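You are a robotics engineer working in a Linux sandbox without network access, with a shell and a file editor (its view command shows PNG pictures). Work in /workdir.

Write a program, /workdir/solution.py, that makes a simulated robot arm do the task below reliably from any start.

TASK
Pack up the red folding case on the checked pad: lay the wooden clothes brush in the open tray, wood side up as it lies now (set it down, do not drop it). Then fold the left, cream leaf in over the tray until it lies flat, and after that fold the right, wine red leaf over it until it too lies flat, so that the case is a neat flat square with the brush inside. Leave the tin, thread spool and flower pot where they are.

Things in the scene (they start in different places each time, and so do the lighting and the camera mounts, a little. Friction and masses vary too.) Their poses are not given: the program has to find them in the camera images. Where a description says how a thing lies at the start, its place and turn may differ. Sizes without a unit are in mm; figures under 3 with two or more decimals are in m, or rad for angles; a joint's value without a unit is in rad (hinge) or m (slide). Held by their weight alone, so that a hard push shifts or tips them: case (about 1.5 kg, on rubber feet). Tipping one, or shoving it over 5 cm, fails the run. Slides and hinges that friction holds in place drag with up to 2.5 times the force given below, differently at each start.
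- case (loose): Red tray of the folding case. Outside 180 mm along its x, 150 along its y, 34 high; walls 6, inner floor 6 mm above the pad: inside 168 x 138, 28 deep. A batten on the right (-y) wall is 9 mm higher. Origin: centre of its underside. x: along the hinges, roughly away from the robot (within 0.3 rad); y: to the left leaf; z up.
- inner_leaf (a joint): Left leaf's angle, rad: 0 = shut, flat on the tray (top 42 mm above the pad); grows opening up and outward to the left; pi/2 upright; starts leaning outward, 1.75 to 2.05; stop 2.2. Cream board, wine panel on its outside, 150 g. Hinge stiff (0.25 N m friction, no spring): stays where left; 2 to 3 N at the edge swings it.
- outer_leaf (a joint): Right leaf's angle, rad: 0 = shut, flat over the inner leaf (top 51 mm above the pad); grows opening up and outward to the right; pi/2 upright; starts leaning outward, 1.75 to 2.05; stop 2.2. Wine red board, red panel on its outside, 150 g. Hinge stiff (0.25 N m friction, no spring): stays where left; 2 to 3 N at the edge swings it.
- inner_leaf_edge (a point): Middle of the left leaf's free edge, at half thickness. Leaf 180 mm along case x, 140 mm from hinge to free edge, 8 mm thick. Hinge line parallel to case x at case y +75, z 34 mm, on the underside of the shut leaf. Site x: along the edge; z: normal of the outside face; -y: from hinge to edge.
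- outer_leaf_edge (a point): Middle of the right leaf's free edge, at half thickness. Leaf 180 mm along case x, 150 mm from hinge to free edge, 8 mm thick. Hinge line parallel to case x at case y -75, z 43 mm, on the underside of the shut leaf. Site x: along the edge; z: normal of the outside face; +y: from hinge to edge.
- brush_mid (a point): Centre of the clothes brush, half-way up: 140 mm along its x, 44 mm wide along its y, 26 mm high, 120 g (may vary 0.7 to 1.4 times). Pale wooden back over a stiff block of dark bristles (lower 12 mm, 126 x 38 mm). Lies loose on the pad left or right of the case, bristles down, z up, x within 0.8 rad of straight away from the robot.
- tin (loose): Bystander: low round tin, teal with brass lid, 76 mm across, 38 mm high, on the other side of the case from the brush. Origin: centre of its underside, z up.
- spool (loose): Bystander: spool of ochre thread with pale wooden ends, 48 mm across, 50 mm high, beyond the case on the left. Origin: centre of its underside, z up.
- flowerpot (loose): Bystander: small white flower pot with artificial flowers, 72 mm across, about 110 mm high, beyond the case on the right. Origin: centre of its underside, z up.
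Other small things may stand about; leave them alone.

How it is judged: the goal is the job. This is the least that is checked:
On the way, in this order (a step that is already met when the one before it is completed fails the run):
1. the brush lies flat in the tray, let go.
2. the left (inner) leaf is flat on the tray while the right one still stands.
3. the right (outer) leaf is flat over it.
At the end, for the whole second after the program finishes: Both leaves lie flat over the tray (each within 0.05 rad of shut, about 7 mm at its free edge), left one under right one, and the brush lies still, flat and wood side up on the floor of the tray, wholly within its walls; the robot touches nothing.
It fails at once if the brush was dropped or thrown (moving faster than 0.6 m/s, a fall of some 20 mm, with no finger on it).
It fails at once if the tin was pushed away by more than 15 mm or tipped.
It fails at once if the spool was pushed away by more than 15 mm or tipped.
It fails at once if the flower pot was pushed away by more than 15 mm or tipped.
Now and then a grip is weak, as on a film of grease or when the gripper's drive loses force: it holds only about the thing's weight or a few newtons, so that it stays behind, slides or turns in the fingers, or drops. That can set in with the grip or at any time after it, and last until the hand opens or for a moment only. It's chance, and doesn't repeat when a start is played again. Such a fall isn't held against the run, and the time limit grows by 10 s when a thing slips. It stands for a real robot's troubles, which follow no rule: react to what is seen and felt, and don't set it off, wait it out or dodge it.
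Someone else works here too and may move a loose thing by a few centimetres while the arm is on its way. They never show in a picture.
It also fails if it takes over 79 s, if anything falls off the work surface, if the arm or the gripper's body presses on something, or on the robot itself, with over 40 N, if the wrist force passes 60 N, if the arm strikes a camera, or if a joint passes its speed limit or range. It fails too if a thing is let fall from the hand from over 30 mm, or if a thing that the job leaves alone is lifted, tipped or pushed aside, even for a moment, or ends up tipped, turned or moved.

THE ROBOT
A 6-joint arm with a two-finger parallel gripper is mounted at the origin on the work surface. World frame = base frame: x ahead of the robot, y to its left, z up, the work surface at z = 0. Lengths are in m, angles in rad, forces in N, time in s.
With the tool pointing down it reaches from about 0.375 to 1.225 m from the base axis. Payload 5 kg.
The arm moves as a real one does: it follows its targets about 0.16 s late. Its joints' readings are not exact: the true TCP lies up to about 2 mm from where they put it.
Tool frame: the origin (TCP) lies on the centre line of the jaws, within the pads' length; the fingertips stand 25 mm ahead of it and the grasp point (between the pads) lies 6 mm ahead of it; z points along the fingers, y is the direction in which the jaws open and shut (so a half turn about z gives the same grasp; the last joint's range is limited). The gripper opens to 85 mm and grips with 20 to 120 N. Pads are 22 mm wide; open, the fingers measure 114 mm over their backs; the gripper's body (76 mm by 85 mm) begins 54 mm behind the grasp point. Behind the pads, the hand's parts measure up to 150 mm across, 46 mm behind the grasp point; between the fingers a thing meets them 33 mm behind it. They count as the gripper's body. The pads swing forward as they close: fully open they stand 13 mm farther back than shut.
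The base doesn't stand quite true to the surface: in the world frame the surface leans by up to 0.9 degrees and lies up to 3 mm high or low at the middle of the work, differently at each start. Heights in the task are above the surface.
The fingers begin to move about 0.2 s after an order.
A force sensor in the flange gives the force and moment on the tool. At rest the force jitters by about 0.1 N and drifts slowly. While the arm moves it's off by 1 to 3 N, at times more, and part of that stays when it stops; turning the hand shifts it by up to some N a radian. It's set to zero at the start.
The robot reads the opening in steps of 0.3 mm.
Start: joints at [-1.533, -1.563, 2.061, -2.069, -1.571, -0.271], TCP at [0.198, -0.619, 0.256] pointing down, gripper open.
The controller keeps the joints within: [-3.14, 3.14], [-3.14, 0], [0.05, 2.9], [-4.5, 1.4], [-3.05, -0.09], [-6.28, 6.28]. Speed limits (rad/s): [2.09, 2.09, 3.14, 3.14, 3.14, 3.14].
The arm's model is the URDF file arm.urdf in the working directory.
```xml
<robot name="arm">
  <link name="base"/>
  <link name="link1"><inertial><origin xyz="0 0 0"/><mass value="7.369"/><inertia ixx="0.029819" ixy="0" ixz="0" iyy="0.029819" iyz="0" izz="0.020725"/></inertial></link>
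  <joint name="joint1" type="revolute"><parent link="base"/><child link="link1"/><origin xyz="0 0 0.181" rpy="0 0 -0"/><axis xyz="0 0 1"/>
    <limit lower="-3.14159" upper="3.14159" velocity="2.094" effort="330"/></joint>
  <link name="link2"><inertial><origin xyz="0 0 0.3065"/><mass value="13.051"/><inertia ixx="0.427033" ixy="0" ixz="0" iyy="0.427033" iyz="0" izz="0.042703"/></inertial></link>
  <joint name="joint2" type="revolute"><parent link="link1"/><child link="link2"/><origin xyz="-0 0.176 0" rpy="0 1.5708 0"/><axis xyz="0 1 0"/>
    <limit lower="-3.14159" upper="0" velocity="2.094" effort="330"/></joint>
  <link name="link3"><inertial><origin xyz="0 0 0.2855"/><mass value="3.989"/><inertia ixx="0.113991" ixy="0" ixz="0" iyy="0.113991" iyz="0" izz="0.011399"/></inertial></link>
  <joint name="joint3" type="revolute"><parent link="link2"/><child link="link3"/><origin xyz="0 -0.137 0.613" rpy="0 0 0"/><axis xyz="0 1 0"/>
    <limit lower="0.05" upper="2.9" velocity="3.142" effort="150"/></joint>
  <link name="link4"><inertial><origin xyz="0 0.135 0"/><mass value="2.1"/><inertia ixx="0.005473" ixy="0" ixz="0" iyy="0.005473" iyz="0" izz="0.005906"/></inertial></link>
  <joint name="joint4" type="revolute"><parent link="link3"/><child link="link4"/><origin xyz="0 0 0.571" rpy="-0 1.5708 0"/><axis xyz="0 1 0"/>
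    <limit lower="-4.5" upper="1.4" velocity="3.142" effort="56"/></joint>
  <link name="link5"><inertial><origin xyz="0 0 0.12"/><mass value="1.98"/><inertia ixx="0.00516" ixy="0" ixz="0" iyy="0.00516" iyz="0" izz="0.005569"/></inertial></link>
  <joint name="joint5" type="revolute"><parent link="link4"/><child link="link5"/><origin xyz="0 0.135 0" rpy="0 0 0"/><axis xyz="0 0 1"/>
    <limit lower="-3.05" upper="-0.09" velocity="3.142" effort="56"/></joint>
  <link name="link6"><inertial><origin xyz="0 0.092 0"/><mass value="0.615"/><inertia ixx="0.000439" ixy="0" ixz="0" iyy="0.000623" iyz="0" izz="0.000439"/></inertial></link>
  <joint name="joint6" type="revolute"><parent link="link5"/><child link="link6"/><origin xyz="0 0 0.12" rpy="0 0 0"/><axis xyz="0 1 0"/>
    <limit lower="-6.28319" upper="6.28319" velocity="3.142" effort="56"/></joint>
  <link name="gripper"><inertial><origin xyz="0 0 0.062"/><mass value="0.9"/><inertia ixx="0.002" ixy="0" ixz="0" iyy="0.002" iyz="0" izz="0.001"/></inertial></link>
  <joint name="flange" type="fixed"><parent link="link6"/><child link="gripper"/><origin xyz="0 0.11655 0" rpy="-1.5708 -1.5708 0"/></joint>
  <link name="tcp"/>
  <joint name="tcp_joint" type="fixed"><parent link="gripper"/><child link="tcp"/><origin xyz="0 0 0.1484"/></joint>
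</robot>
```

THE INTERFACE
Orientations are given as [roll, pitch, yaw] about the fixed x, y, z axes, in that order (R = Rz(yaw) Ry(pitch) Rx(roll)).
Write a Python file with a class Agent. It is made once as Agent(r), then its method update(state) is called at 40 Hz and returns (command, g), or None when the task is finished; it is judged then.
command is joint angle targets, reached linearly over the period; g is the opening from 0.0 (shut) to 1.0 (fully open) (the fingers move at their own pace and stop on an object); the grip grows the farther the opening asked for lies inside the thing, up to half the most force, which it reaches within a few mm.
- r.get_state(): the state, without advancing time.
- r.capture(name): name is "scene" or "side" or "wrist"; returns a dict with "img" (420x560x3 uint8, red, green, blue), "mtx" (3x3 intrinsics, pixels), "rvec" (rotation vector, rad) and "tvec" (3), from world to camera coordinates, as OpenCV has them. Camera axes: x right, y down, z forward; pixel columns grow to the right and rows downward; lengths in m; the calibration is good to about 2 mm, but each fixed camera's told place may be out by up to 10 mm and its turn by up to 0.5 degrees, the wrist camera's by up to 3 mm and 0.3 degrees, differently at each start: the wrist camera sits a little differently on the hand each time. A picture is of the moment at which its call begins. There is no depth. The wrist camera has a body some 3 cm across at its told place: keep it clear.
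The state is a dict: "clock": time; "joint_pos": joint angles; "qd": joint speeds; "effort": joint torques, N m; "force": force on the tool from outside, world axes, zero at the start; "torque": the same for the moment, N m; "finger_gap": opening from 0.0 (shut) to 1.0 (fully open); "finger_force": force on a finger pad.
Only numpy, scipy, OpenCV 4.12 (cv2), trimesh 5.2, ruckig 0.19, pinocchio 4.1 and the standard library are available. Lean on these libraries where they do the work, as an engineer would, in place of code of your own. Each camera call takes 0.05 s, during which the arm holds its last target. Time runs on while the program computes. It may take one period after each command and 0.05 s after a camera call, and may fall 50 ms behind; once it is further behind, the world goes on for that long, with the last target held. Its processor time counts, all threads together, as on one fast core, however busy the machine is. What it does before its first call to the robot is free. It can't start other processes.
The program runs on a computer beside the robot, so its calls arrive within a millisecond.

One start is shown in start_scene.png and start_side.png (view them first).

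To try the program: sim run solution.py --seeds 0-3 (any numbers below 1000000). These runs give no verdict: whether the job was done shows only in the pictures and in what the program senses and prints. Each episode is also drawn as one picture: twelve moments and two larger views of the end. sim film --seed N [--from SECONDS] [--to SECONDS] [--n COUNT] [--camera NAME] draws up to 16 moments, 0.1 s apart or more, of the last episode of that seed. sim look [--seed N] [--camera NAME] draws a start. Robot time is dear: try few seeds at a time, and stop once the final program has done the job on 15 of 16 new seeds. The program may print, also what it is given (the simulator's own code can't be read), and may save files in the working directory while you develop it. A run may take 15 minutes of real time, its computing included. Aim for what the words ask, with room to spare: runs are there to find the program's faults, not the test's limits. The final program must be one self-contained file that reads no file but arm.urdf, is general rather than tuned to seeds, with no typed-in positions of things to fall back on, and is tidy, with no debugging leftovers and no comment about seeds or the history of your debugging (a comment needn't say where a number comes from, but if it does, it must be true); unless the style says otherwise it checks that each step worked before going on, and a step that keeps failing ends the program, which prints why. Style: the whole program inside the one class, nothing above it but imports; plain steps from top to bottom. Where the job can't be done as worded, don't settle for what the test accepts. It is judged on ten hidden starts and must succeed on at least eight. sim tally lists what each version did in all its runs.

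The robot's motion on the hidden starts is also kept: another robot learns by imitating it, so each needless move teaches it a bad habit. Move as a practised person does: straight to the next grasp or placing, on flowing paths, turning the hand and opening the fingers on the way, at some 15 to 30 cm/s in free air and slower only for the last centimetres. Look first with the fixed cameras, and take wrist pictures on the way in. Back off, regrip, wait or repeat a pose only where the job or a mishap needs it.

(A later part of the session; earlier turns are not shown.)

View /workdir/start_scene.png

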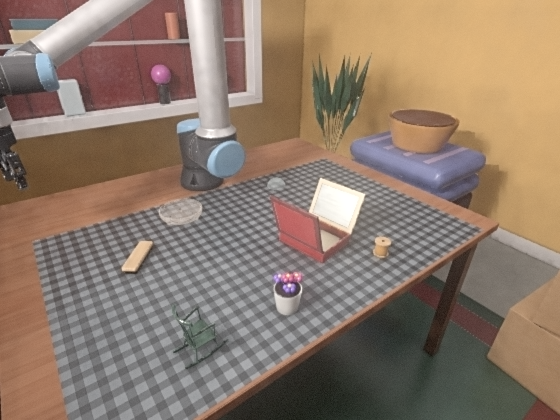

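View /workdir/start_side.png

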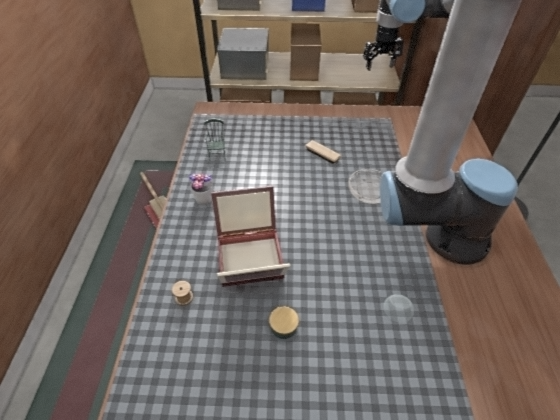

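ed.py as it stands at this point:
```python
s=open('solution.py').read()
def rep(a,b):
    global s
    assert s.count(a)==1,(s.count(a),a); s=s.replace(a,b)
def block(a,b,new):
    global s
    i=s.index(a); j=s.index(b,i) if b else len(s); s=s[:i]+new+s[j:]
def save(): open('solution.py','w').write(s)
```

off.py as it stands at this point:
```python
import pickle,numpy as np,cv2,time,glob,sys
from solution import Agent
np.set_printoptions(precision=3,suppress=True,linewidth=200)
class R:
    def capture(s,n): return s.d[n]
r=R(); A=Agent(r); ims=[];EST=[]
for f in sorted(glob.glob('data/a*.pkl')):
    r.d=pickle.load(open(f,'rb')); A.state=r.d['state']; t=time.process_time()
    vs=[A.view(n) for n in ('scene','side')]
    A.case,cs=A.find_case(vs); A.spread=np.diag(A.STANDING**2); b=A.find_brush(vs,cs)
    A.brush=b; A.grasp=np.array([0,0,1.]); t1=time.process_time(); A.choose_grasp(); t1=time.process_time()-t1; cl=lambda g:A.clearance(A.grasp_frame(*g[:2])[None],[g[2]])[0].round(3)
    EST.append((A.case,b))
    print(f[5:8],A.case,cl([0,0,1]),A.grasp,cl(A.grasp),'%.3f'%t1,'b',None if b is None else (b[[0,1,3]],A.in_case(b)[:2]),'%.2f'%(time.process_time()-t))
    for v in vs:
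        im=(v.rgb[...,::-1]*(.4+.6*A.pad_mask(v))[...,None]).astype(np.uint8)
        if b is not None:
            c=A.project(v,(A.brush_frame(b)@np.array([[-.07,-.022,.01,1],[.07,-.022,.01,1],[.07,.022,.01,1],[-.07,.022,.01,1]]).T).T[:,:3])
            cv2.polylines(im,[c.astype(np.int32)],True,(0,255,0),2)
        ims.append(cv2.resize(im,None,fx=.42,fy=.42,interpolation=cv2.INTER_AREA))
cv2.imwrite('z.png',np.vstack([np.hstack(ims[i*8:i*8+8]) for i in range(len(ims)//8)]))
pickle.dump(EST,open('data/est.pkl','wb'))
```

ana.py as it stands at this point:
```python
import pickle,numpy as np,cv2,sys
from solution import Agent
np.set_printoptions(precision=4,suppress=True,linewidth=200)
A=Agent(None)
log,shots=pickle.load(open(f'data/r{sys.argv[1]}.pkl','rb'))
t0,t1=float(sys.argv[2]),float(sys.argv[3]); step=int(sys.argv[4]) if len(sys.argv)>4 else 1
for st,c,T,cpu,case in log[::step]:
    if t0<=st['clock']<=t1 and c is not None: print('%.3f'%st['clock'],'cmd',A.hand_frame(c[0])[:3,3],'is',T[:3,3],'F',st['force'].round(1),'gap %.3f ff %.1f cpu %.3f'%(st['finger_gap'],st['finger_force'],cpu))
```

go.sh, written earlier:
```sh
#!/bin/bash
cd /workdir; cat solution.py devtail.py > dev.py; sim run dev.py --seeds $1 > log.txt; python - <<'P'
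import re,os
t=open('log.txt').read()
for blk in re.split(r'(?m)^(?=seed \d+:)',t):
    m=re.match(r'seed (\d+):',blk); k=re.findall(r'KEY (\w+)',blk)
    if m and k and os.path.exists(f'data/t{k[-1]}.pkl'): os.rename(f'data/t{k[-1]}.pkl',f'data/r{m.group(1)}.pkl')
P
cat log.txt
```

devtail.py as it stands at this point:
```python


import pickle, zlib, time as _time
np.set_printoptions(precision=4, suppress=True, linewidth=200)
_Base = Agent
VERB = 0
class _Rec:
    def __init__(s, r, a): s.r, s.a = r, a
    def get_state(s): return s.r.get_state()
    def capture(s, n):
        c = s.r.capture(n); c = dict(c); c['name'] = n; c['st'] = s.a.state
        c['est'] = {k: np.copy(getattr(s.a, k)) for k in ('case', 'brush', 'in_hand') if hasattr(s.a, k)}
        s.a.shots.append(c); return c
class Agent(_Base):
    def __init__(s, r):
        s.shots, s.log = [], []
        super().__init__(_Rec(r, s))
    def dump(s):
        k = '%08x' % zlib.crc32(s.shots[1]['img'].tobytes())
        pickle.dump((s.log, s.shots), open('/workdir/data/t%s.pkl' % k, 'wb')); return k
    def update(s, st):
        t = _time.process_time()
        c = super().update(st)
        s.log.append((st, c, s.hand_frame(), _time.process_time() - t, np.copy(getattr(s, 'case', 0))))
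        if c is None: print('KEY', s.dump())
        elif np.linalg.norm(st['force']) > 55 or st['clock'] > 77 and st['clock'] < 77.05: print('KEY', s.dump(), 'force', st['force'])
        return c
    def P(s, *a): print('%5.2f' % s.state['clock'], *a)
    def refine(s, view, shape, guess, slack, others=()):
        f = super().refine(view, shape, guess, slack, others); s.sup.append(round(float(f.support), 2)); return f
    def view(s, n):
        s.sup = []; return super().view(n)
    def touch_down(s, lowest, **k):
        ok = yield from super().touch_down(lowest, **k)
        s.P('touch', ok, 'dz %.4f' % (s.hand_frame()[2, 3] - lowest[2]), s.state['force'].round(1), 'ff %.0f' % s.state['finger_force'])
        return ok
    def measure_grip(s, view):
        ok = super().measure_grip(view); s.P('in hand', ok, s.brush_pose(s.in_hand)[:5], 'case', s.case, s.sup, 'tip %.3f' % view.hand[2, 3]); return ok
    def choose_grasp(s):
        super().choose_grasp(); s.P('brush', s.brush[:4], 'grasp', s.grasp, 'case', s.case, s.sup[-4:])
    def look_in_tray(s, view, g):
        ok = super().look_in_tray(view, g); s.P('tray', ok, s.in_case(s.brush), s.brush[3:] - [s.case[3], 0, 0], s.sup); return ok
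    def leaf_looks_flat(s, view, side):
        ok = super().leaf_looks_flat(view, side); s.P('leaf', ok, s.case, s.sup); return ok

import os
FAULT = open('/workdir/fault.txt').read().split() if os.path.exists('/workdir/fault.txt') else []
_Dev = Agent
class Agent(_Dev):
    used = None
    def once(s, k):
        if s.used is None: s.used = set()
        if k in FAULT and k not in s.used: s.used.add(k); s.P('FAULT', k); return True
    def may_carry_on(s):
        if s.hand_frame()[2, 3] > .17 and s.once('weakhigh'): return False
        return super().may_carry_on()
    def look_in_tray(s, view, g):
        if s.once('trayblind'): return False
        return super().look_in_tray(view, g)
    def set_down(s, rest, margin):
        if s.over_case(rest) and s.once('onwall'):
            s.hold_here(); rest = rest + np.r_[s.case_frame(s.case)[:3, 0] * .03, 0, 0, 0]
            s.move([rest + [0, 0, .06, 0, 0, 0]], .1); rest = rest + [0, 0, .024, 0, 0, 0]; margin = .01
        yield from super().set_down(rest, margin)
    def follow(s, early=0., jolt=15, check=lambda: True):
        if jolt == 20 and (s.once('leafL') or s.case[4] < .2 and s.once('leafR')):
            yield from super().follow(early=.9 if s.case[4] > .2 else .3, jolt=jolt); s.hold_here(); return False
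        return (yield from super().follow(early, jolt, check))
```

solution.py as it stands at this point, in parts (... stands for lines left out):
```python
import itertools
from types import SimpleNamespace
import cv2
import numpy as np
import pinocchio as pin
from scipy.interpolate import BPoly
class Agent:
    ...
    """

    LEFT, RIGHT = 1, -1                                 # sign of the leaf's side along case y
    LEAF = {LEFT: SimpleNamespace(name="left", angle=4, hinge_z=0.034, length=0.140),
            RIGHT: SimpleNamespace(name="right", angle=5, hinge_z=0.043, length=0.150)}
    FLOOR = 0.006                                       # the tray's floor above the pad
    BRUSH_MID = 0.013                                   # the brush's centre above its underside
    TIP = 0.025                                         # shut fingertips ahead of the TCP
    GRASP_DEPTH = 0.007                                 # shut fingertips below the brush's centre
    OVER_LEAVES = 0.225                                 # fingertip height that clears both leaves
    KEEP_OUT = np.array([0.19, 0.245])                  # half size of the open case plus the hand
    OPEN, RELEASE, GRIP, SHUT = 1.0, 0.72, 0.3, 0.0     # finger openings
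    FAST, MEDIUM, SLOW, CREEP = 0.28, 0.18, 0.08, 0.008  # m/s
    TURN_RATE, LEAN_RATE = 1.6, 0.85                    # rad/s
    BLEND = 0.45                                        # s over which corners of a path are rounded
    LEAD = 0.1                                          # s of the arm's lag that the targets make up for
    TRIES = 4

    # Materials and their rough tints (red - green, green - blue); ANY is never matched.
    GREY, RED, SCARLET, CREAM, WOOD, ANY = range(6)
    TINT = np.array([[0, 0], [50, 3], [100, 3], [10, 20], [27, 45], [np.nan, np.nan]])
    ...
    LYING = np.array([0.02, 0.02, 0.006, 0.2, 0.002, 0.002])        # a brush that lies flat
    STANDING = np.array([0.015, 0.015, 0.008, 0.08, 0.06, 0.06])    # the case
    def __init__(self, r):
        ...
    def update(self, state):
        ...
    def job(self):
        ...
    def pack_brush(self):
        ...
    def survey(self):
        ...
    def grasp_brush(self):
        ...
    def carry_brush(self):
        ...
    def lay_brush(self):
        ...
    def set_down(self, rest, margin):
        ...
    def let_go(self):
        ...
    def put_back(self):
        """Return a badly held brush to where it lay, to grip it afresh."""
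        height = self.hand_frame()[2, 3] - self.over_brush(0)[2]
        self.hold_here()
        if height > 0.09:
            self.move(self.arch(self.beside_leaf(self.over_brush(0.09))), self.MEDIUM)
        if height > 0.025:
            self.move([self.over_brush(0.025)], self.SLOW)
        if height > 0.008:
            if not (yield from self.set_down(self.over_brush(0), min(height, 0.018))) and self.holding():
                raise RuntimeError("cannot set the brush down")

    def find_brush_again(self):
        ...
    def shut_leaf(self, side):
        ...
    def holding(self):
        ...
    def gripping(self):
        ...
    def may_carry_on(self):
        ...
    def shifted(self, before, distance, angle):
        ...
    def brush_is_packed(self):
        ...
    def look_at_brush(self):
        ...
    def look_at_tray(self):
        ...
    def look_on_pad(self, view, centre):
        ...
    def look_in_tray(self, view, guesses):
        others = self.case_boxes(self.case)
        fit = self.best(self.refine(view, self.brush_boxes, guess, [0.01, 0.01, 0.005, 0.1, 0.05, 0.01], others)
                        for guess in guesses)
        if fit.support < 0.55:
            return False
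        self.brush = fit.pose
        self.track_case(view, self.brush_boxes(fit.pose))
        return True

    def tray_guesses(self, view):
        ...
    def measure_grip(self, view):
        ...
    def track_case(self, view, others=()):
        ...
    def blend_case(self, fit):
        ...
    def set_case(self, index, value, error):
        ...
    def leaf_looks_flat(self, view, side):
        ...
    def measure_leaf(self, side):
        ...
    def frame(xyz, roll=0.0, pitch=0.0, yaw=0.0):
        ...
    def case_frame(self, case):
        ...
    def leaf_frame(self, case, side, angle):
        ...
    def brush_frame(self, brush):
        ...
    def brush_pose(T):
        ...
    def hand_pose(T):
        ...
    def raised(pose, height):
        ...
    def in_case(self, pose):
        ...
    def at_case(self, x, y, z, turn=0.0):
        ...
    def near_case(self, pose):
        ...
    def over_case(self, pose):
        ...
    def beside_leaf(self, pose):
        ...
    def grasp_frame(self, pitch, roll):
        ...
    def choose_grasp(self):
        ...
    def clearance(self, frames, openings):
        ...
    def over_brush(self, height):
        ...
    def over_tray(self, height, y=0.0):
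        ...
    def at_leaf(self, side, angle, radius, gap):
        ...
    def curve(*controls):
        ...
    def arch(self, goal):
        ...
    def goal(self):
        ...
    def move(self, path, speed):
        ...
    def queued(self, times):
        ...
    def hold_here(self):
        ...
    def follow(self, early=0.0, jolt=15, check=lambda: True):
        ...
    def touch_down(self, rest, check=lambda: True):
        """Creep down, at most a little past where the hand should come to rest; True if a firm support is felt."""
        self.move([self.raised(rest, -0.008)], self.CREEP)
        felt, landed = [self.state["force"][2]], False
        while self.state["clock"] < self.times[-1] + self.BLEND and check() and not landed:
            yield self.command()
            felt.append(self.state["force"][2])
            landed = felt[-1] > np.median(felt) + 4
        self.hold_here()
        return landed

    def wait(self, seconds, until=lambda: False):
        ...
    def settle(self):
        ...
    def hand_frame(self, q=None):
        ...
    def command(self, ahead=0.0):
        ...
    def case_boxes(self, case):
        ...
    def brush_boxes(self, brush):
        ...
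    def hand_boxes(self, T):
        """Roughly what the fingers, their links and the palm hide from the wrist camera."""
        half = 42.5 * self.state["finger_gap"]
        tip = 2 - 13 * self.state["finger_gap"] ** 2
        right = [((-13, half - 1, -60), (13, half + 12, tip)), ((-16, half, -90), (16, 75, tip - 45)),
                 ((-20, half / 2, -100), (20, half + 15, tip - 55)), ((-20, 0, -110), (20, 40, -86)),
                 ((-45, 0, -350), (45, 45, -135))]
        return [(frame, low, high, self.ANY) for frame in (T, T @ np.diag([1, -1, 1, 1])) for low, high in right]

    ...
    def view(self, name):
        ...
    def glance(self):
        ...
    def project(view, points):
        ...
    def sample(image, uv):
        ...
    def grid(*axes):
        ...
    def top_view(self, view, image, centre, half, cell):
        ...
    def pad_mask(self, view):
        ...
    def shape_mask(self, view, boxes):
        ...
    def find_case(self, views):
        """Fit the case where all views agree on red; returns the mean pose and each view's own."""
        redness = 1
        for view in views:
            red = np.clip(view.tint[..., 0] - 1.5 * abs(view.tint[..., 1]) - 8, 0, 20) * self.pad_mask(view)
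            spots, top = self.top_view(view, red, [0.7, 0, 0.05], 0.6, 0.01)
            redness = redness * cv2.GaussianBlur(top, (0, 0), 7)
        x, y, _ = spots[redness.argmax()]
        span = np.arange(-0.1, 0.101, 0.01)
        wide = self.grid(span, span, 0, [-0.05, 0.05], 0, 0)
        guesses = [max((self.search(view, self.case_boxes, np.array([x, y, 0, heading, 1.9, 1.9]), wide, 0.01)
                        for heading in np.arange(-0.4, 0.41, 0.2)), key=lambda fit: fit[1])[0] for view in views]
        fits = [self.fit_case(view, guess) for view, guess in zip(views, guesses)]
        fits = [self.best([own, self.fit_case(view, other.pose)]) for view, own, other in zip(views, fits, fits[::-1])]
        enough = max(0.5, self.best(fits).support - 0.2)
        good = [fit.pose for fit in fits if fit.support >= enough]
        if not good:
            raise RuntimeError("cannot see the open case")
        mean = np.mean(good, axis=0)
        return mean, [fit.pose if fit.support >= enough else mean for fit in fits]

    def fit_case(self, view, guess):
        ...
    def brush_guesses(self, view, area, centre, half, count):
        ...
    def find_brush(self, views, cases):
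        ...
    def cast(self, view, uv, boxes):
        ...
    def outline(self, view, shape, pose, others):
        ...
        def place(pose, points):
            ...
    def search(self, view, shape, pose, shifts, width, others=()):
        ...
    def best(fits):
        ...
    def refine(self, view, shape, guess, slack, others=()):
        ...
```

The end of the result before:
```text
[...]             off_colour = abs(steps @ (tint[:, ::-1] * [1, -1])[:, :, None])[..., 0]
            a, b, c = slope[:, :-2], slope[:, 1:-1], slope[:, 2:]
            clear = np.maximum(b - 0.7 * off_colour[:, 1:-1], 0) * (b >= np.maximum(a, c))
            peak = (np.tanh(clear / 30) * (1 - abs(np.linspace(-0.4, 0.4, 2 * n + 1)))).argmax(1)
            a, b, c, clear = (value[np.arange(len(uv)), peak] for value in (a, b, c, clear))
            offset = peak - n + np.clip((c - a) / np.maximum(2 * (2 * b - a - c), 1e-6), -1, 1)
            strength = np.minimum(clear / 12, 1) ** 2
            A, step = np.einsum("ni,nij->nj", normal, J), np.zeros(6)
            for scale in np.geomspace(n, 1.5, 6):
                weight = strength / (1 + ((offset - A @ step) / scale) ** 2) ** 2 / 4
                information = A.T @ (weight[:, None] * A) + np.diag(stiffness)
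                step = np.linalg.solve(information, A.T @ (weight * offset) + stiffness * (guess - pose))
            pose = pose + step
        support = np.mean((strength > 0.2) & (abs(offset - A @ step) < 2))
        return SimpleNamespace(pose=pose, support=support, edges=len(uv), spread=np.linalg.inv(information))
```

```bash
cd /workdir; python - <<'E'
from ed import *
rep('"""Roughly what the fingers, their links and the palm hide from the wrist camera."""','"""Roughly what the fingers, their links, the palm and the wrist hide from a camera."""')
rep("        right = [((-13, half","        parts = [((-13, half"); rep("for low, high in right]","for low, high in parts]")
rep("self.top_view(view, red, [0.7, 0, 0.05], 0.6, 0.01)","self.top_view(view, red, [self.REACH / 2, 0, 0.05], self.REACH / 2, 0.01)")
rep("    TIP = 0.025 ","    REACH = 1.225                                       # the arm's reach, within which the case is sought\n    TIP = 0.025 ")
rep("if fit.support < 0.55:","if fit.support < 0.6:")
rep('''        if height > 0.008:
            if not (yield from self.set_down(self.over_brush(0), min(height, 0.018))) and self.holding():
''','''        if height > 0.008:
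            released = yield from self.set_down(self.over_brush(0), min(height, 0.018))
            if not released and self.holding():
''')
save()
E
awk 'length>120' solution.py; OMP_NUM_THREADS=1 python off.py > log3.txt; python - <<'E'
import re,numpy as np
f=lambda p:np.array([[float(x) for x in re.search(r'b \(array\(\[(.*?)\]',l).group(1).split(',')] for l in open(p)])
print('max change in brush estimates',abs(f('log3.txt')-f('log2.txt')).max(0))
E
sed -n 294,420p solution.py; sim run solution.py --seeds 100-103
```

```text
max change in brush estimates [0.001 0.001 0.012]
            return False
        self.brush = fit.pose
        self.track_case(view, self.brush_boxes(fit.pose))
        return True

    def tray_guesses(self, view):
        """Poses of a brush that has fallen into the tray: flat, or with either end on a wall."""
        span = np.arange(-0.06, 0.061, 0.005)
        shifts = self.grid(span, span, 0, [-0.07, 0, 0.07], 0, 0)
        starts = [np.r_[self.at_case(0, 0, self.FLOOR + self.BRUSH_MID + 0.065 * abs(pitch))[:3], heading, pitch, 0]
                  for heading in self.case[3] + np.arange(-0.8, 0.81, 0.2) for pitch in (0, -0.23, 0.23)]
        found = [self.search(view, self.brush_boxes, start, shifts, 0.004, self.case_boxes(self.case))
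                 for start in starts]
        return [pose for pose, _ in sorted(found, key=lambda result: -result[1])[:8]]

    def measure_grip(self, view):
        """Measure how the brush sits between the fingers; it counts as tipped only if clearly so."""
        guess, others = self.brush_pose(view.hand @ self.in_hand), self.case_boxes(self.case)
        slack = np.array([0.01, 0.01, 0.01, 0.02, 0.002, 0.002 + abs(self.grasp[1])])
        fit = self.refine(view, self.brush_boxes, guess, slack, others)
        slack[4] = 0.2
        for pitch in (0,) if fit.support > 0.75 else (0, -0.25, 0.25):
            tipped = self.refine(view, self.brush_boxes, guess + [0, 0, 0, 0, pitch, 0], slack, others)
            if abs(tipped.pose[4] - guess[4]) > 0.06:
                fit = self.best([fit, tipped])
        if fit.support > 0.6:
            self.in_hand = np.linalg.inv(view.hand) @ self.brush_frame(fit.pose)
        return fit.support > 0.6

    def track_case(self, view, others=()):
        """Update the case's pose from a wrist picture; if it has been moved, forget where it stood."""
        span = np.arange(-0.048, 0.049, 0.008)
        shifts = self.grid(span, span, 0, [-0.12, 0, 0.12], 0, 0)
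        start, _ = self.search(view, self.case_boxes, self.case, shifts, 0.008, others)
        near, far = (self.refine(view, self.case_boxes, guess, self.STANDING, others) for guess in (self.case, start))
        fit = far if far.support > near.support + 0.1 else near
        if fit.support > 0.5:
            jump = (fit.pose - self.case) * [1, 1, 0, 1, 0, 0]
            if np.linalg.norm(jump[:2]) > 0.01 or abs(jump[3]) > 0.05:
                self.spread = self.spread + np.diag(jump ** 2)
            self.blend_case(fit)

    def blend_case(self, fit):
        """Kalman update; a fit is trusted less than its edges suggest, as they share their errors."""
        noise = 9 * fit.spread + np.diag([0.002, 0.002, 0.001, 0.005, 0.01, 0.01]) ** 2
        gain = self.spread @ np.linalg.inv(self.spread + noise)
        self.case = self.case + gain @ (fit.pose - self.case)
        self.spread = self.spread - gain @ self.spread

    def set_case(self, index, value, error):
        """Replace one coordinate of the case's pose with what was felt."""
        self.case[index] = value
        self.spread[index, :] = self.spread[:, index] = 0
        self.spread[index, index] = error ** 2

    def leaf_looks_flat(self, view, side):
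        index = self.LEAF[side].angle
        self.set_case(index, 0, 0.1)
        fit = self.refine(view, self.case_boxes, self.case, np.where(np.arange(6) == index, 0.1, self.STANDING / 2))
        if fit.support < 0.7 or fit.pose[index] > 0.06:
            return False
        self.blend_case(fit)
        return True

    def measure_leaf(self, side):
        """Try every angle of a leaf against all three cameras."""
        index = self.LEAF[side].angle
        views = [self.view(name) for name in ("wrist", "scene", "side")]
        span = np.arange(-0.024, 0.025, 0.006)
        results = []
        for angle in np.arange(0, 2.2, 0.15):
            self.set_case(index, angle, 0.1)
            fits = []
            for view in views:
                start, _ = self.search(view, self.case_boxes, self.case, self.grid(span, span, 0, 0, 0, 0), 0.006)
                fits.append(self.refine(view, self.case_boxes, start, self.STANDING))
            results.append((sum(fit.support for fit in fits), np.median([fit.pose[index] for fit in fits])))
        self.set_case(index, max(results)[1], 0.05)
        self.track_case(views[0])
        yield self.command()

    # ---------------------------------------------------------------- places for the hand

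    @staticmethod
    def frame(xyz, roll=0.0, pitch=0.0, yaw=0.0):
        T = np.eye(4)
        T[:3, :3] = pin.rpy.rpyToMatrix(roll, pitch, yaw)
        T[:3, 3] = xyz
        return T

    def case_frame(self, case):
        return self.frame(case[:3], yaw=case[3])

    def leaf_frame(self, case, side, angle):
        """Origin on the hinge, z along the normal of the outside face."""
        return self.case_frame(case) @ self.frame([0, side * 0.075, self.LEAF[side].hinge_z], roll=-side * angle)

    def brush_frame(self, brush):
        return self.frame(brush[:3], brush[5], brush[4], brush[3])

    @staticmethod
    def brush_pose(T):
        return np.r_[T[:3, 3], pin.rpy.matrixToRpy(T[:3, :3])[::-1]]

    @staticmethod
    def hand_pose(T):
        axis = np.cross([0, 0, -1], T[:3, 2])
        lean = axis / np.sinc(np.arccos(min(1, -T[2, 2])) / np.pi)
        upright = pin.exp3(-lean) @ T[:3, :3]
        return np.r_[T[:3, 3], lean[:2], np.arctan2(upright[1, 0], upright[0, 0])]

    @staticmethod
    def raised(pose, height):
        return pose + [0, 0, height, 0, 0, 0]

    def in_case(self, pose):
        return (pose[..., :3] - self.case[:3]) @ self.case_frame(self.case)[:3, :3]

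    def at_case(self, x, y, z, turn=0.0):
        return np.r_[(self.case_frame(self.case) @ [x, y, z, 1])[:3], 0, 0, self.case[3] + turn]

    def near_case(self, pose):
        return np.all(abs(self.in_case(pose)[..., :2]) < self.KEEP_OUT, axis=-1)

    def over_case(self, pose):
        return np.all(abs(self.in_case(pose)[:2]) < [0.11, 0.09])

seed 100: ran (30.95 s, 0.4 s of it while the program computed)
  peaks (forces smoothed over 0.04 s; joint_speed as a share of its limit): {'wrist_N': 25.51, 'joint_speed': 0.55}
  printed:
    The grip is failing.
    Done: the brush is in the tray and both leaves lie flat.
seed 101: ran (23.59 s, 0.34 s of it while the program computed)
  peaks (forces smoothed over 0.04 s; joint_speed as a share of its limit): {'wrist_N': 29.44, 'joint_speed': 0.55}
  printed:
    Done: the brush is in the tray and both leaves lie flat.
seed 102: ran (22.89 s, 0.47 s of it while the program computed)
  peaks (forces smoothed over 0.04 s; joint_speed as a share of its limit): {'wrist_N': 42.53, 'joint_speed': 0.55}; upsets: ['brush was moved 26 mm at 4.1 s']
  printed:
    Done: the brush is in the tray and both leaves lie flat.
seed 103: ran (18.97 s, 0.37 s of it while the program computed)
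  peaks (forces smoothed over 0.04 s; joint_speed as a share of its limit): {'wrist_N': 19.23, 'joint_speed': 0.59}; upsets: ['brush was moved 18 mm at 1.2 s']
  printed:
    Done: the brush is in the tray and both leaves lie flat.
seed 100 drawn, picture: /workdir/pics/film_69_100.png
seed 101 drawn, picture: /workdir/pics/film_69_101.png
seed 102 drawn, picture: /workdir/pics/film_69_102.png
seed 103 drawn, picture: /workdir/pics/film_69_103.png
4 run
```

View /workdir/pics/film_69_100.png

View /workdir/pics/film_69_102.png

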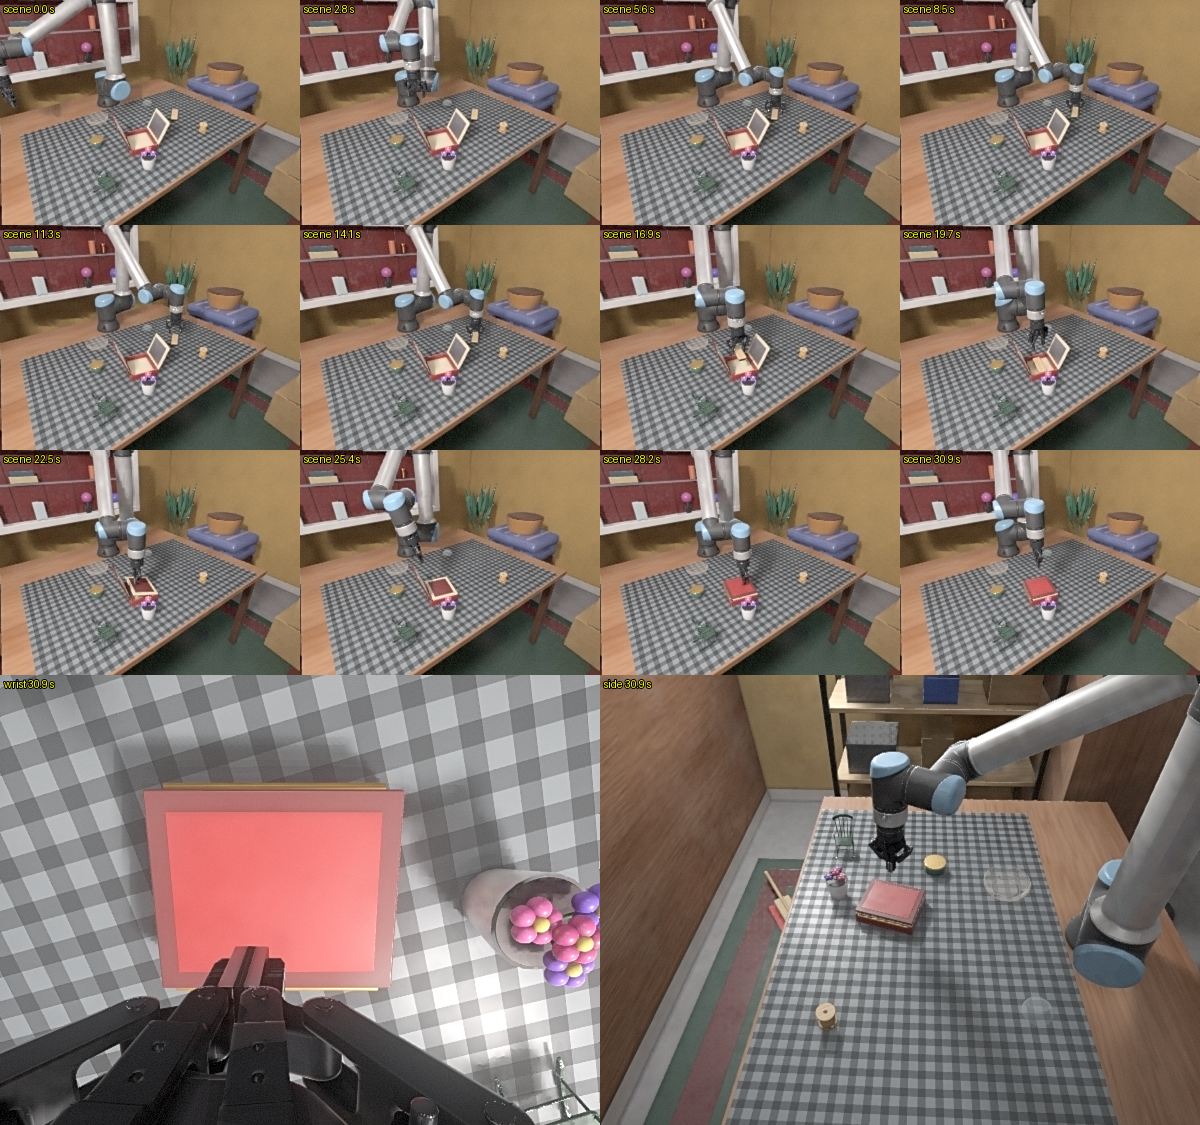

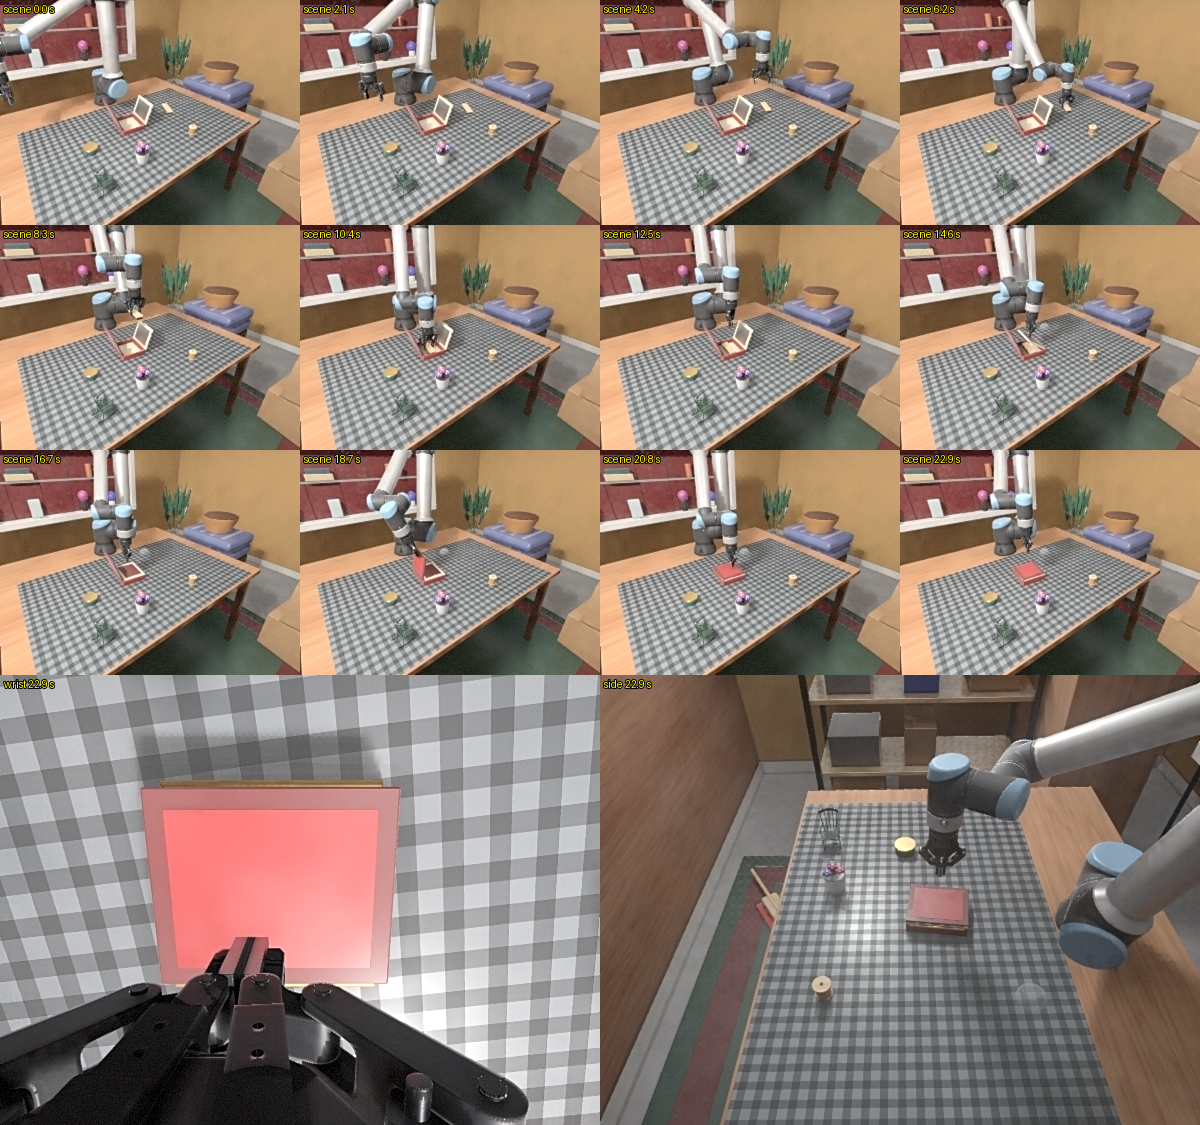

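```bash
cd /workdir; ./go.sh 102 | cut -c1-190; python - <<'E'
import pickle,numpy as np,subprocess
log,_=pickle.load(open('data/r102.pkl','rb'))
F=np.array([l[0]['force'] for l in log]); t=np.array([l[0]['clock'] for l in log]); i=np.linalg.norm(F,axis=1).argmax()
print(subprocess.run(f'python ana.py 102 {t[i]-.5} {t[i]+.15}',shell=True,capture_output=True,text=True).stdout)
E
```

```text
seed 102: ran (23.99 s, 0.47 s of it while the program computed)
  peaks (forces smoothed over 0.04 s; joint_speed as a share of its limit): {'wrist_N': 39.61, 'joint_speed': 0.45}; upsets: ['brush was moved 26 mm at 3.9 s']
  printed:
     0.38 brush [ 0.4314  0.306   0.0156 -0.3794] grasp [-0.  0.  1.] case [ 0.4441 -0.0491  0.0067 -0.12    2.0217  1.8926] [0.36, 0.58, 0.36, 0.31]
     3.98 brush [ 0.4158  0.3153  0.0126 -0.3708] grasp [-0.  0.  1.] case [ 0.4441 -0.0491  0.0067 -0.12    2.0217  1.8926] [0.99, 0.99]
     4.61 brush [ 0.4169  0.3171  0.0123 -0.3724] grasp [-0.  0.  1.] case [ 0.4441 -0.0491  0.0067 -0.12    2.0217  1.8926] [0.94, 0.94]
     6.33 in hand True [-0.0003 -0.0017 -0.0058 -0.0026 -0.0005] case [ 0.4441 -0.0491  0.0067 -0.12    2.0217  1.8926] [0.89, 0.89] tip 0.029
     7.78 in hand True [-0.0003 -0.0017 -0.0053 -0.0025 -0.0005] case [ 0.4519 -0.0445 -0.0005 -0.1059  1.9901  1.8959] [0.93, 0.93, 0.93, 0.93] tip 0.239
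     8.73 in hand True [-0.0004 -0.0016 -0.0057 -0.0036 -0.0005] case [ 0.45   -0.0443 -0.0023 -0.1076  1.9888  1.8821] [0.94, 0.95, 0.89, 0.89] tip 0.149
    10.58 touch True dz -0.0024 [-4.7  3.1 14.7] ff 63
    12.93 tray True [ 0.0004 -0.0013  0.0179] [-0.0051 -0.0172  0.0004] [0.92, 0.92, 0.98, 0.94, 0.73, 0.95, 0.96, 0.92, 0.96, 0.94, 0.92, 0.92]
    17.17 touch True dz 0.0027 [-3.9 -4.1 14.7] ff 7
    17.74 leaf True [ 0.4483 -0.0444 -0.004  -0.1057 -0.0105  1.8866] [1.0]
    21.52 touch True dz 0.0005 [1.  5.3 8.4] ff 4
    22.07 leaf True [ 0.4479 -0.0444 -0.0013 -0.1054 -0.0106 -0.0271] [0.96]
    Done: the brush is in the tray and both leaves lie flat.
    KEY af9b497a
seed 102 drawn, picture: /workdir/pics/film_70_102.png
1 run
10.133 cmd [ 0.4502 -0.046   0.0107] is [ 0.4502 -0.046   0.0121] F [ 0.1  0.1 -0.8] gap 0.502 ff 60.9 cpu 0.000
10.158 cmd [ 0.4502 -0.046   0.0105] is [ 0.4501 -0.0459  0.0119] F [ 0.2  0.  -0.5] gap 0.502 ff 60.9 cpu 0.000
10.183 cmd [ 0.4502 -0.046   0.0103] is [ 0.4501 -0.0459  0.0117] F [ 0.2 -0.1 -0.7] gap 0.502 ff 60.9 cpu 0.000
10.208 cmd [ 0.4502 -0.046   0.0101] is [ 0.4501 -0.0459  0.0115] F [ 0.2 -0.1 -0.3] gap 0.502 ff 60.9 cpu 0.000
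10.233 cmd [ 0.4502 -0.046   0.0099] is [ 0.4501 -0.0459  0.0113] F [-0.1  0.  -0.7] gap 0.502 ff 60.9 cpu 0.001
10.258 cmd [ 0.4502 -0.046   0.0097] is [ 0.4501 -0.0459  0.0111] F [ 0.3 -0.1 -0.6] gap 0.502 ff 60.9 cpu 0.000
10.283 cmd [ 0.4502 -0.046   0.0095] is [ 0.4501 -0.0459  0.0109] F [-0.1 -0.6 -0.7] gap 0.502 ff 60.9 cpu 0.000
10.308 cmd [ 0.4502 -0.046   0.0093] is [ 0.4501 -0.0459  0.0107] F [-0.3 -0.4 -0.7] gap 0.502 ff 60.9 cpu 0.000
10.333 cmd [ 0.4502 -0.046   0.0091] is [ 0.4501 -0.0459  0.0105] F [-0.4  0.1 -0.7] gap 0.502 ff 60.9 cpu 0.000
10.358 cmd [ 0.4502 -0.046   0.0089] is [ 0.4501 -0.0459  0.0103] F [-0.2 -0.4 -0.7] gap 0.502 ff 60.9 cpu 0.000
10.383 cmd [ 0.4502 -0.046   0.0087] is [ 0.4501 -0.0459  0.0101] F [-0.  -0.4 -0.6] gap 0.502 ff 60.9 cpu 0.000
10.408 cmd [ 0.4502 -0.046   0.0085] is [ 0.4501 -0.0459  0.0099] F [-0.1 -0.2 -0.7] gap 0.502 ff 60.9 cpu 0.001
10.433 cmd [ 0.4502 -0.046   0.0083] is [ 0.4501 -0.046   0.0097] F [ 0.2  0.1 -0.8] gap 0.502 ff 60.9 cpu 0.000
10.458 cmd [ 0.4502 -0.046   0.0081] is [ 0.4501 -0.0459  0.0095] F [ 0.1 -0.3 -0.6] gap 0.502 ff 60.9 cpu 0.000
10.483 cmd [ 0.4502 -0.046   0.0079] is [ 0.4501 -0.0459  0.0093] F [ 0.1 -0.3 -0.5] gap 0.502 ff 60.9 cpu 0.000
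10.508 cmd [ 0.4502 -0.046   0.0077] is [ 0.4501 -0.0459  0.0091] F [ 0.3 -0.5 -0.4] gap 0.502 ff 60.9 cpu 0.001
10.533 cmd [ 0.4502 -0.046   0.0075] is [ 0.4501 -0.0459  0.0089] F [ 0.4 -0.3 -0.1] gap 0.502 ff 60.9 cpu 0.001
10.558 cmd [ 0.4502 -0.046   0.0073] is [ 0.4502 -0.0459  0.0087] F [0.9 0.  1.6] gap 0.502 ff 61.1 cpu 0.001
10.583 cmd [ 0.4502 -0.046   0.0085] is [ 0.4502 -0.046   0.0085] F [-4.7  3.1 14.7] gap 0.502 ff 62.7 cpu 0.001
10.608 cmd [ 0.4502 -0.046   0.0085] is [ 0.4503 -0.046   0.0084] F [-12.5   6.3  30.7] gap 0.502 ff 64.6 cpu 0.001
10.633 cmd [ 0.4502 -0.046   0.0085] is [ 0.4503 -0.046   0.0084] F [-18.2   8.6  43.2] gap 0.502 ff 65.9 cpu 0.000
10.658 cmd [ 0.4502 -0.046   0.0085] is [ 0.4503 -0.046   0.0083] F [-18.3   8.3  41.6] gap 0.502 ff 65.9 cpu 0.000
10.683 cmd [ 0.4502 -0.046   0.0085] is [ 0.4503 -0.046   0.0084] F [-15.2   6.8  34.2] gap 0.502 ff 65.0 cpu 0.000
10.708 cmd [ 0.4502 -0.046   0.0085] is [ 0.4503 -0.046   0.0085] F [-11.6   5.1  26. ] gap 0.502 ff 64.1 cpu 0.000
10.733 cmd [ 0.4502 -0.046   0.0085] is [ 0.4503 -0.046   0.0085] F [-8.8  4.3 20.1] gap 0.502 ff 63.4 cpu 0.000
10.758 cmd [ 0.4502 -0.046   0.0085] is [ 0.4503 -0.046   0.0085] F [-6.9  3.2 16.2] gap 0.502 ff 62.9 cpu 0.000
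10.783 cmd [ 0.4502 -0.046   0.0085] is [ 0.4503 -0.046   0.0086] F [-5.8  2.7 12.8] gap 0.502 ff 62.5 cpu 0.000
```

```bash
cd /workdir; python - <<'E'
from ed import *
rep("    FAST, MEDIUM, SLOW, CREEP = 0.28, 0.18, 0.08, 0.008  # m/s\n","    FAST, MEDIUM, SLOW = 0.28, 0.18, 0.08               # m/s\n    CREEP = 0.0135                                      # m/s per m from the base, near which the arm is stiffest\n")
rep("self.move([self.raised(rest, -0.008)], self.CREEP)","self.move([self.raised(rest, -0.008)], self.CREEP * np.linalg.norm(rest[:2]))")
save()
E
sed -i 's/        yield from super().set_down(rest, margin)/        return (yield from super().set_down(rest, margin))/' devtail.py
sim run solution.py --seeds 200-203 | grep -v printed; sim run solution.py --seeds 204-207 | grep -v printed
```

```text
seed 200: ran (26.62 s, 0.34 s of it while the program computed)
  peaks (forces smoothed over 0.04 s; joint_speed as a share of its limit): {'wrist_N': 24.39, 'joint_speed': 0.55}
    The grip is failing.
    Done: the brush is in the tray and both leaves lie flat.
seed 201: ran (22.92 s, 0.47 s of it while the program computed)
  peaks (forces smoothed over 0.04 s; joint_speed as a share of its limit): {'wrist_N': 24.17, 'joint_speed': 0.55}
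    Done: the brush is in the tray and both leaves lie flat.
seed 202: ran (22.4 s, 0.35 s of it while the program computed)
  peaks (forces smoothed over 0.04 s; joint_speed as a share of its limit): {'wrist_N': 24.08, 'joint_speed': 0.55}
    Done: the brush is in the tray and both leaves lie flat.
seed 203: ran (19.86 s, 0.31 s of it while the program computed)
  peaks (forces smoothed over 0.04 s; joint_speed as a share of its limit): {'wrist_N': 19.35, 'joint_speed': 0.55}; upsets: ['brush was moved 23 mm at 1.8 s']
    Done: the brush is in the tray and both leaves lie flat.
seed 200 drawn, picture: /workdir/pics/film_74_200.png
seed 201 drawn, picture: /workdir/pics/film_74_201.png
seed 202 drawn, picture: /workdir/pics/film_74_202.png
seed 203 drawn, picture: /workdir/pics/film_74_203.png
4 run
seed 204: ran (21.79 s, 0.37 s of it while the program computed)
  peaks (forces smoothed over 0.04 s; joint_speed as a share of its limit): {'wrist_N': 21.81, 'joint_speed': 0.55}
    Done: the brush is in the tray and both leaves lie flat.
seed 205: ran (23.08 s, 0.36 s of it while the program computed)
  peaks (forces smoothed over 0.04 s; joint_speed as a share of its limit): {'wrist_N': 24.57, 'joint_speed': 0.55}; upsets: ['brush was moved 21 mm at 4.2 s']
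    Done: the brush is in the tray and both leaves lie flat.
seed 206: ran (23.0 s, 0.45 s of it while the program computed)
  peaks (forces smoothed over 0.04 s; joint_speed as a share of its limit): {'wrist_N': 22.86, 'joint_speed': 0.55}; upsets: ['brush was moved 22 mm at 4.8 s']
    Done: the brush is in the tray and both leaves lie flat.
seed 207: ran (21.42 s, 0.33 s of it while the program computed)
  peaks (forces smoothed over 0.04 s; joint_speed as a share of its limit): {'wrist_N': 25.16, 'joint_speed': 0.55}; upsets: ['brush was moved 16 mm at 1.2 s']
    Done: the brush is in the tray and both leaves lie flat.
seed 204 drawn, picture: /workdir/pics/film_78_204.png
seed 205 drawn, picture: /workdir/pics/film_78_205.png
seed 206 drawn, picture: /workdir/pics/film_78_206.png
seed 207 drawn, picture: /workdir/pics/film_78_207.png
4 run
```

```bash
cd /workdir; sim run solution.py --seeds 208-211 | grep -v printed; sim run solution.py --seeds 212-215 | grep -v printed; sim film --seed 200 --from 4 --to 13 --n 16 --camera side
```

```text
seed 208: ran (20.91 s, 0.36 s of it while the program computed)
  peaks (forces smoothed over 0.04 s; joint_speed as a share of its limit): {'wrist_N': 28.14, 'joint_speed': 0.55}
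    Done: the brush is in the tray and both leaves lie flat.
seed 209: ran (23.19 s, 0.42 s of it while the program computed)
  peaks (forces smoothed over 0.04 s; joint_speed as a share of its limit): {'wrist_N': 21.62, 'joint_speed': 0.55}
    Done: the brush is in the tray and both leaves lie flat.
seed 210: ran (21.05 s, 0.35 s of it while the program computed)
  peaks (forces smoothed over 0.04 s; joint_speed as a share of its limit): {'wrist_N': 32.01, 'joint_speed': 0.55}; upsets: ['brush was moved 23 mm at 2.3 s']
    Done: the brush is in the tray and both leaves lie flat.
seed 211: ran (22.01 s, 0.36 s of it while the program computed)
  peaks (forces smoothed over 0.04 s; joint_speed as a share of its limit): {'wrist_N': 21.17, 'joint_speed': 0.55}; upsets: ['brush was moved 22 mm at 2.2 s']
    Done: the brush is in the tray and both leaves lie flat.
seed 208 drawn, picture: /workdir/pics/film_82_208.png
seed 209 drawn, picture: /workdir/pics/film_82_209.png
seed 210 drawn, picture: /workdir/pics/film_82_210.png
seed 211 drawn, picture: /workdir/pics/film_82_211.png
4 run
seed 212: ran (20.88 s, 0.43 s of it while the program computed)
  peaks (forces smoothed over 0.04 s; joint_speed as a share of its limit): {'wrist_N': 30.32, 'joint_speed': 0.55}
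    Done: the brush is in the tray and both leaves lie flat.
seed 213: ran (1.69 s, 0.29 s of it while the program computed)
  peaks (forces smoothed over 0.04 s; joint_speed as a share of its limit): {'wrist_N': 0.05, 'joint_speed': 0.0}
    Stopped: cannot see the brush lying wood side up
seed 214: ran (22.92 s, 0.42 s of it while the program computed)
  peaks (forces smoothed over 0.04 s; joint_speed as a share of its limit): {'wrist_N': 18.17, 'joint_speed': 0.6}; upsets: ['brush was moved 24 mm at 4.0 s']
    Done: the brush is in the tray and both leaves lie flat.
seed 215: ran (22.86 s, 0.41 s of it while the program computed)
  peaks (forces smoothed over 0.04 s; joint_speed as a share of its limit): {'wrist_N': 17.86, 'joint_speed': 0.55}; upsets: ['brush was moved 25 mm at 4.0 s']
    Done: the brush is in the tray and both leaves lie flat.
seed 212 drawn, picture: /workdir/pics/film_86_212.png
seed 214 drawn, picture: /workdir/pics/film_86_214.png
seed 215 drawn, picture: /workdir/pics/film_86_215.png
4 run
picture: /workdir/pics/part_0_200.png
```

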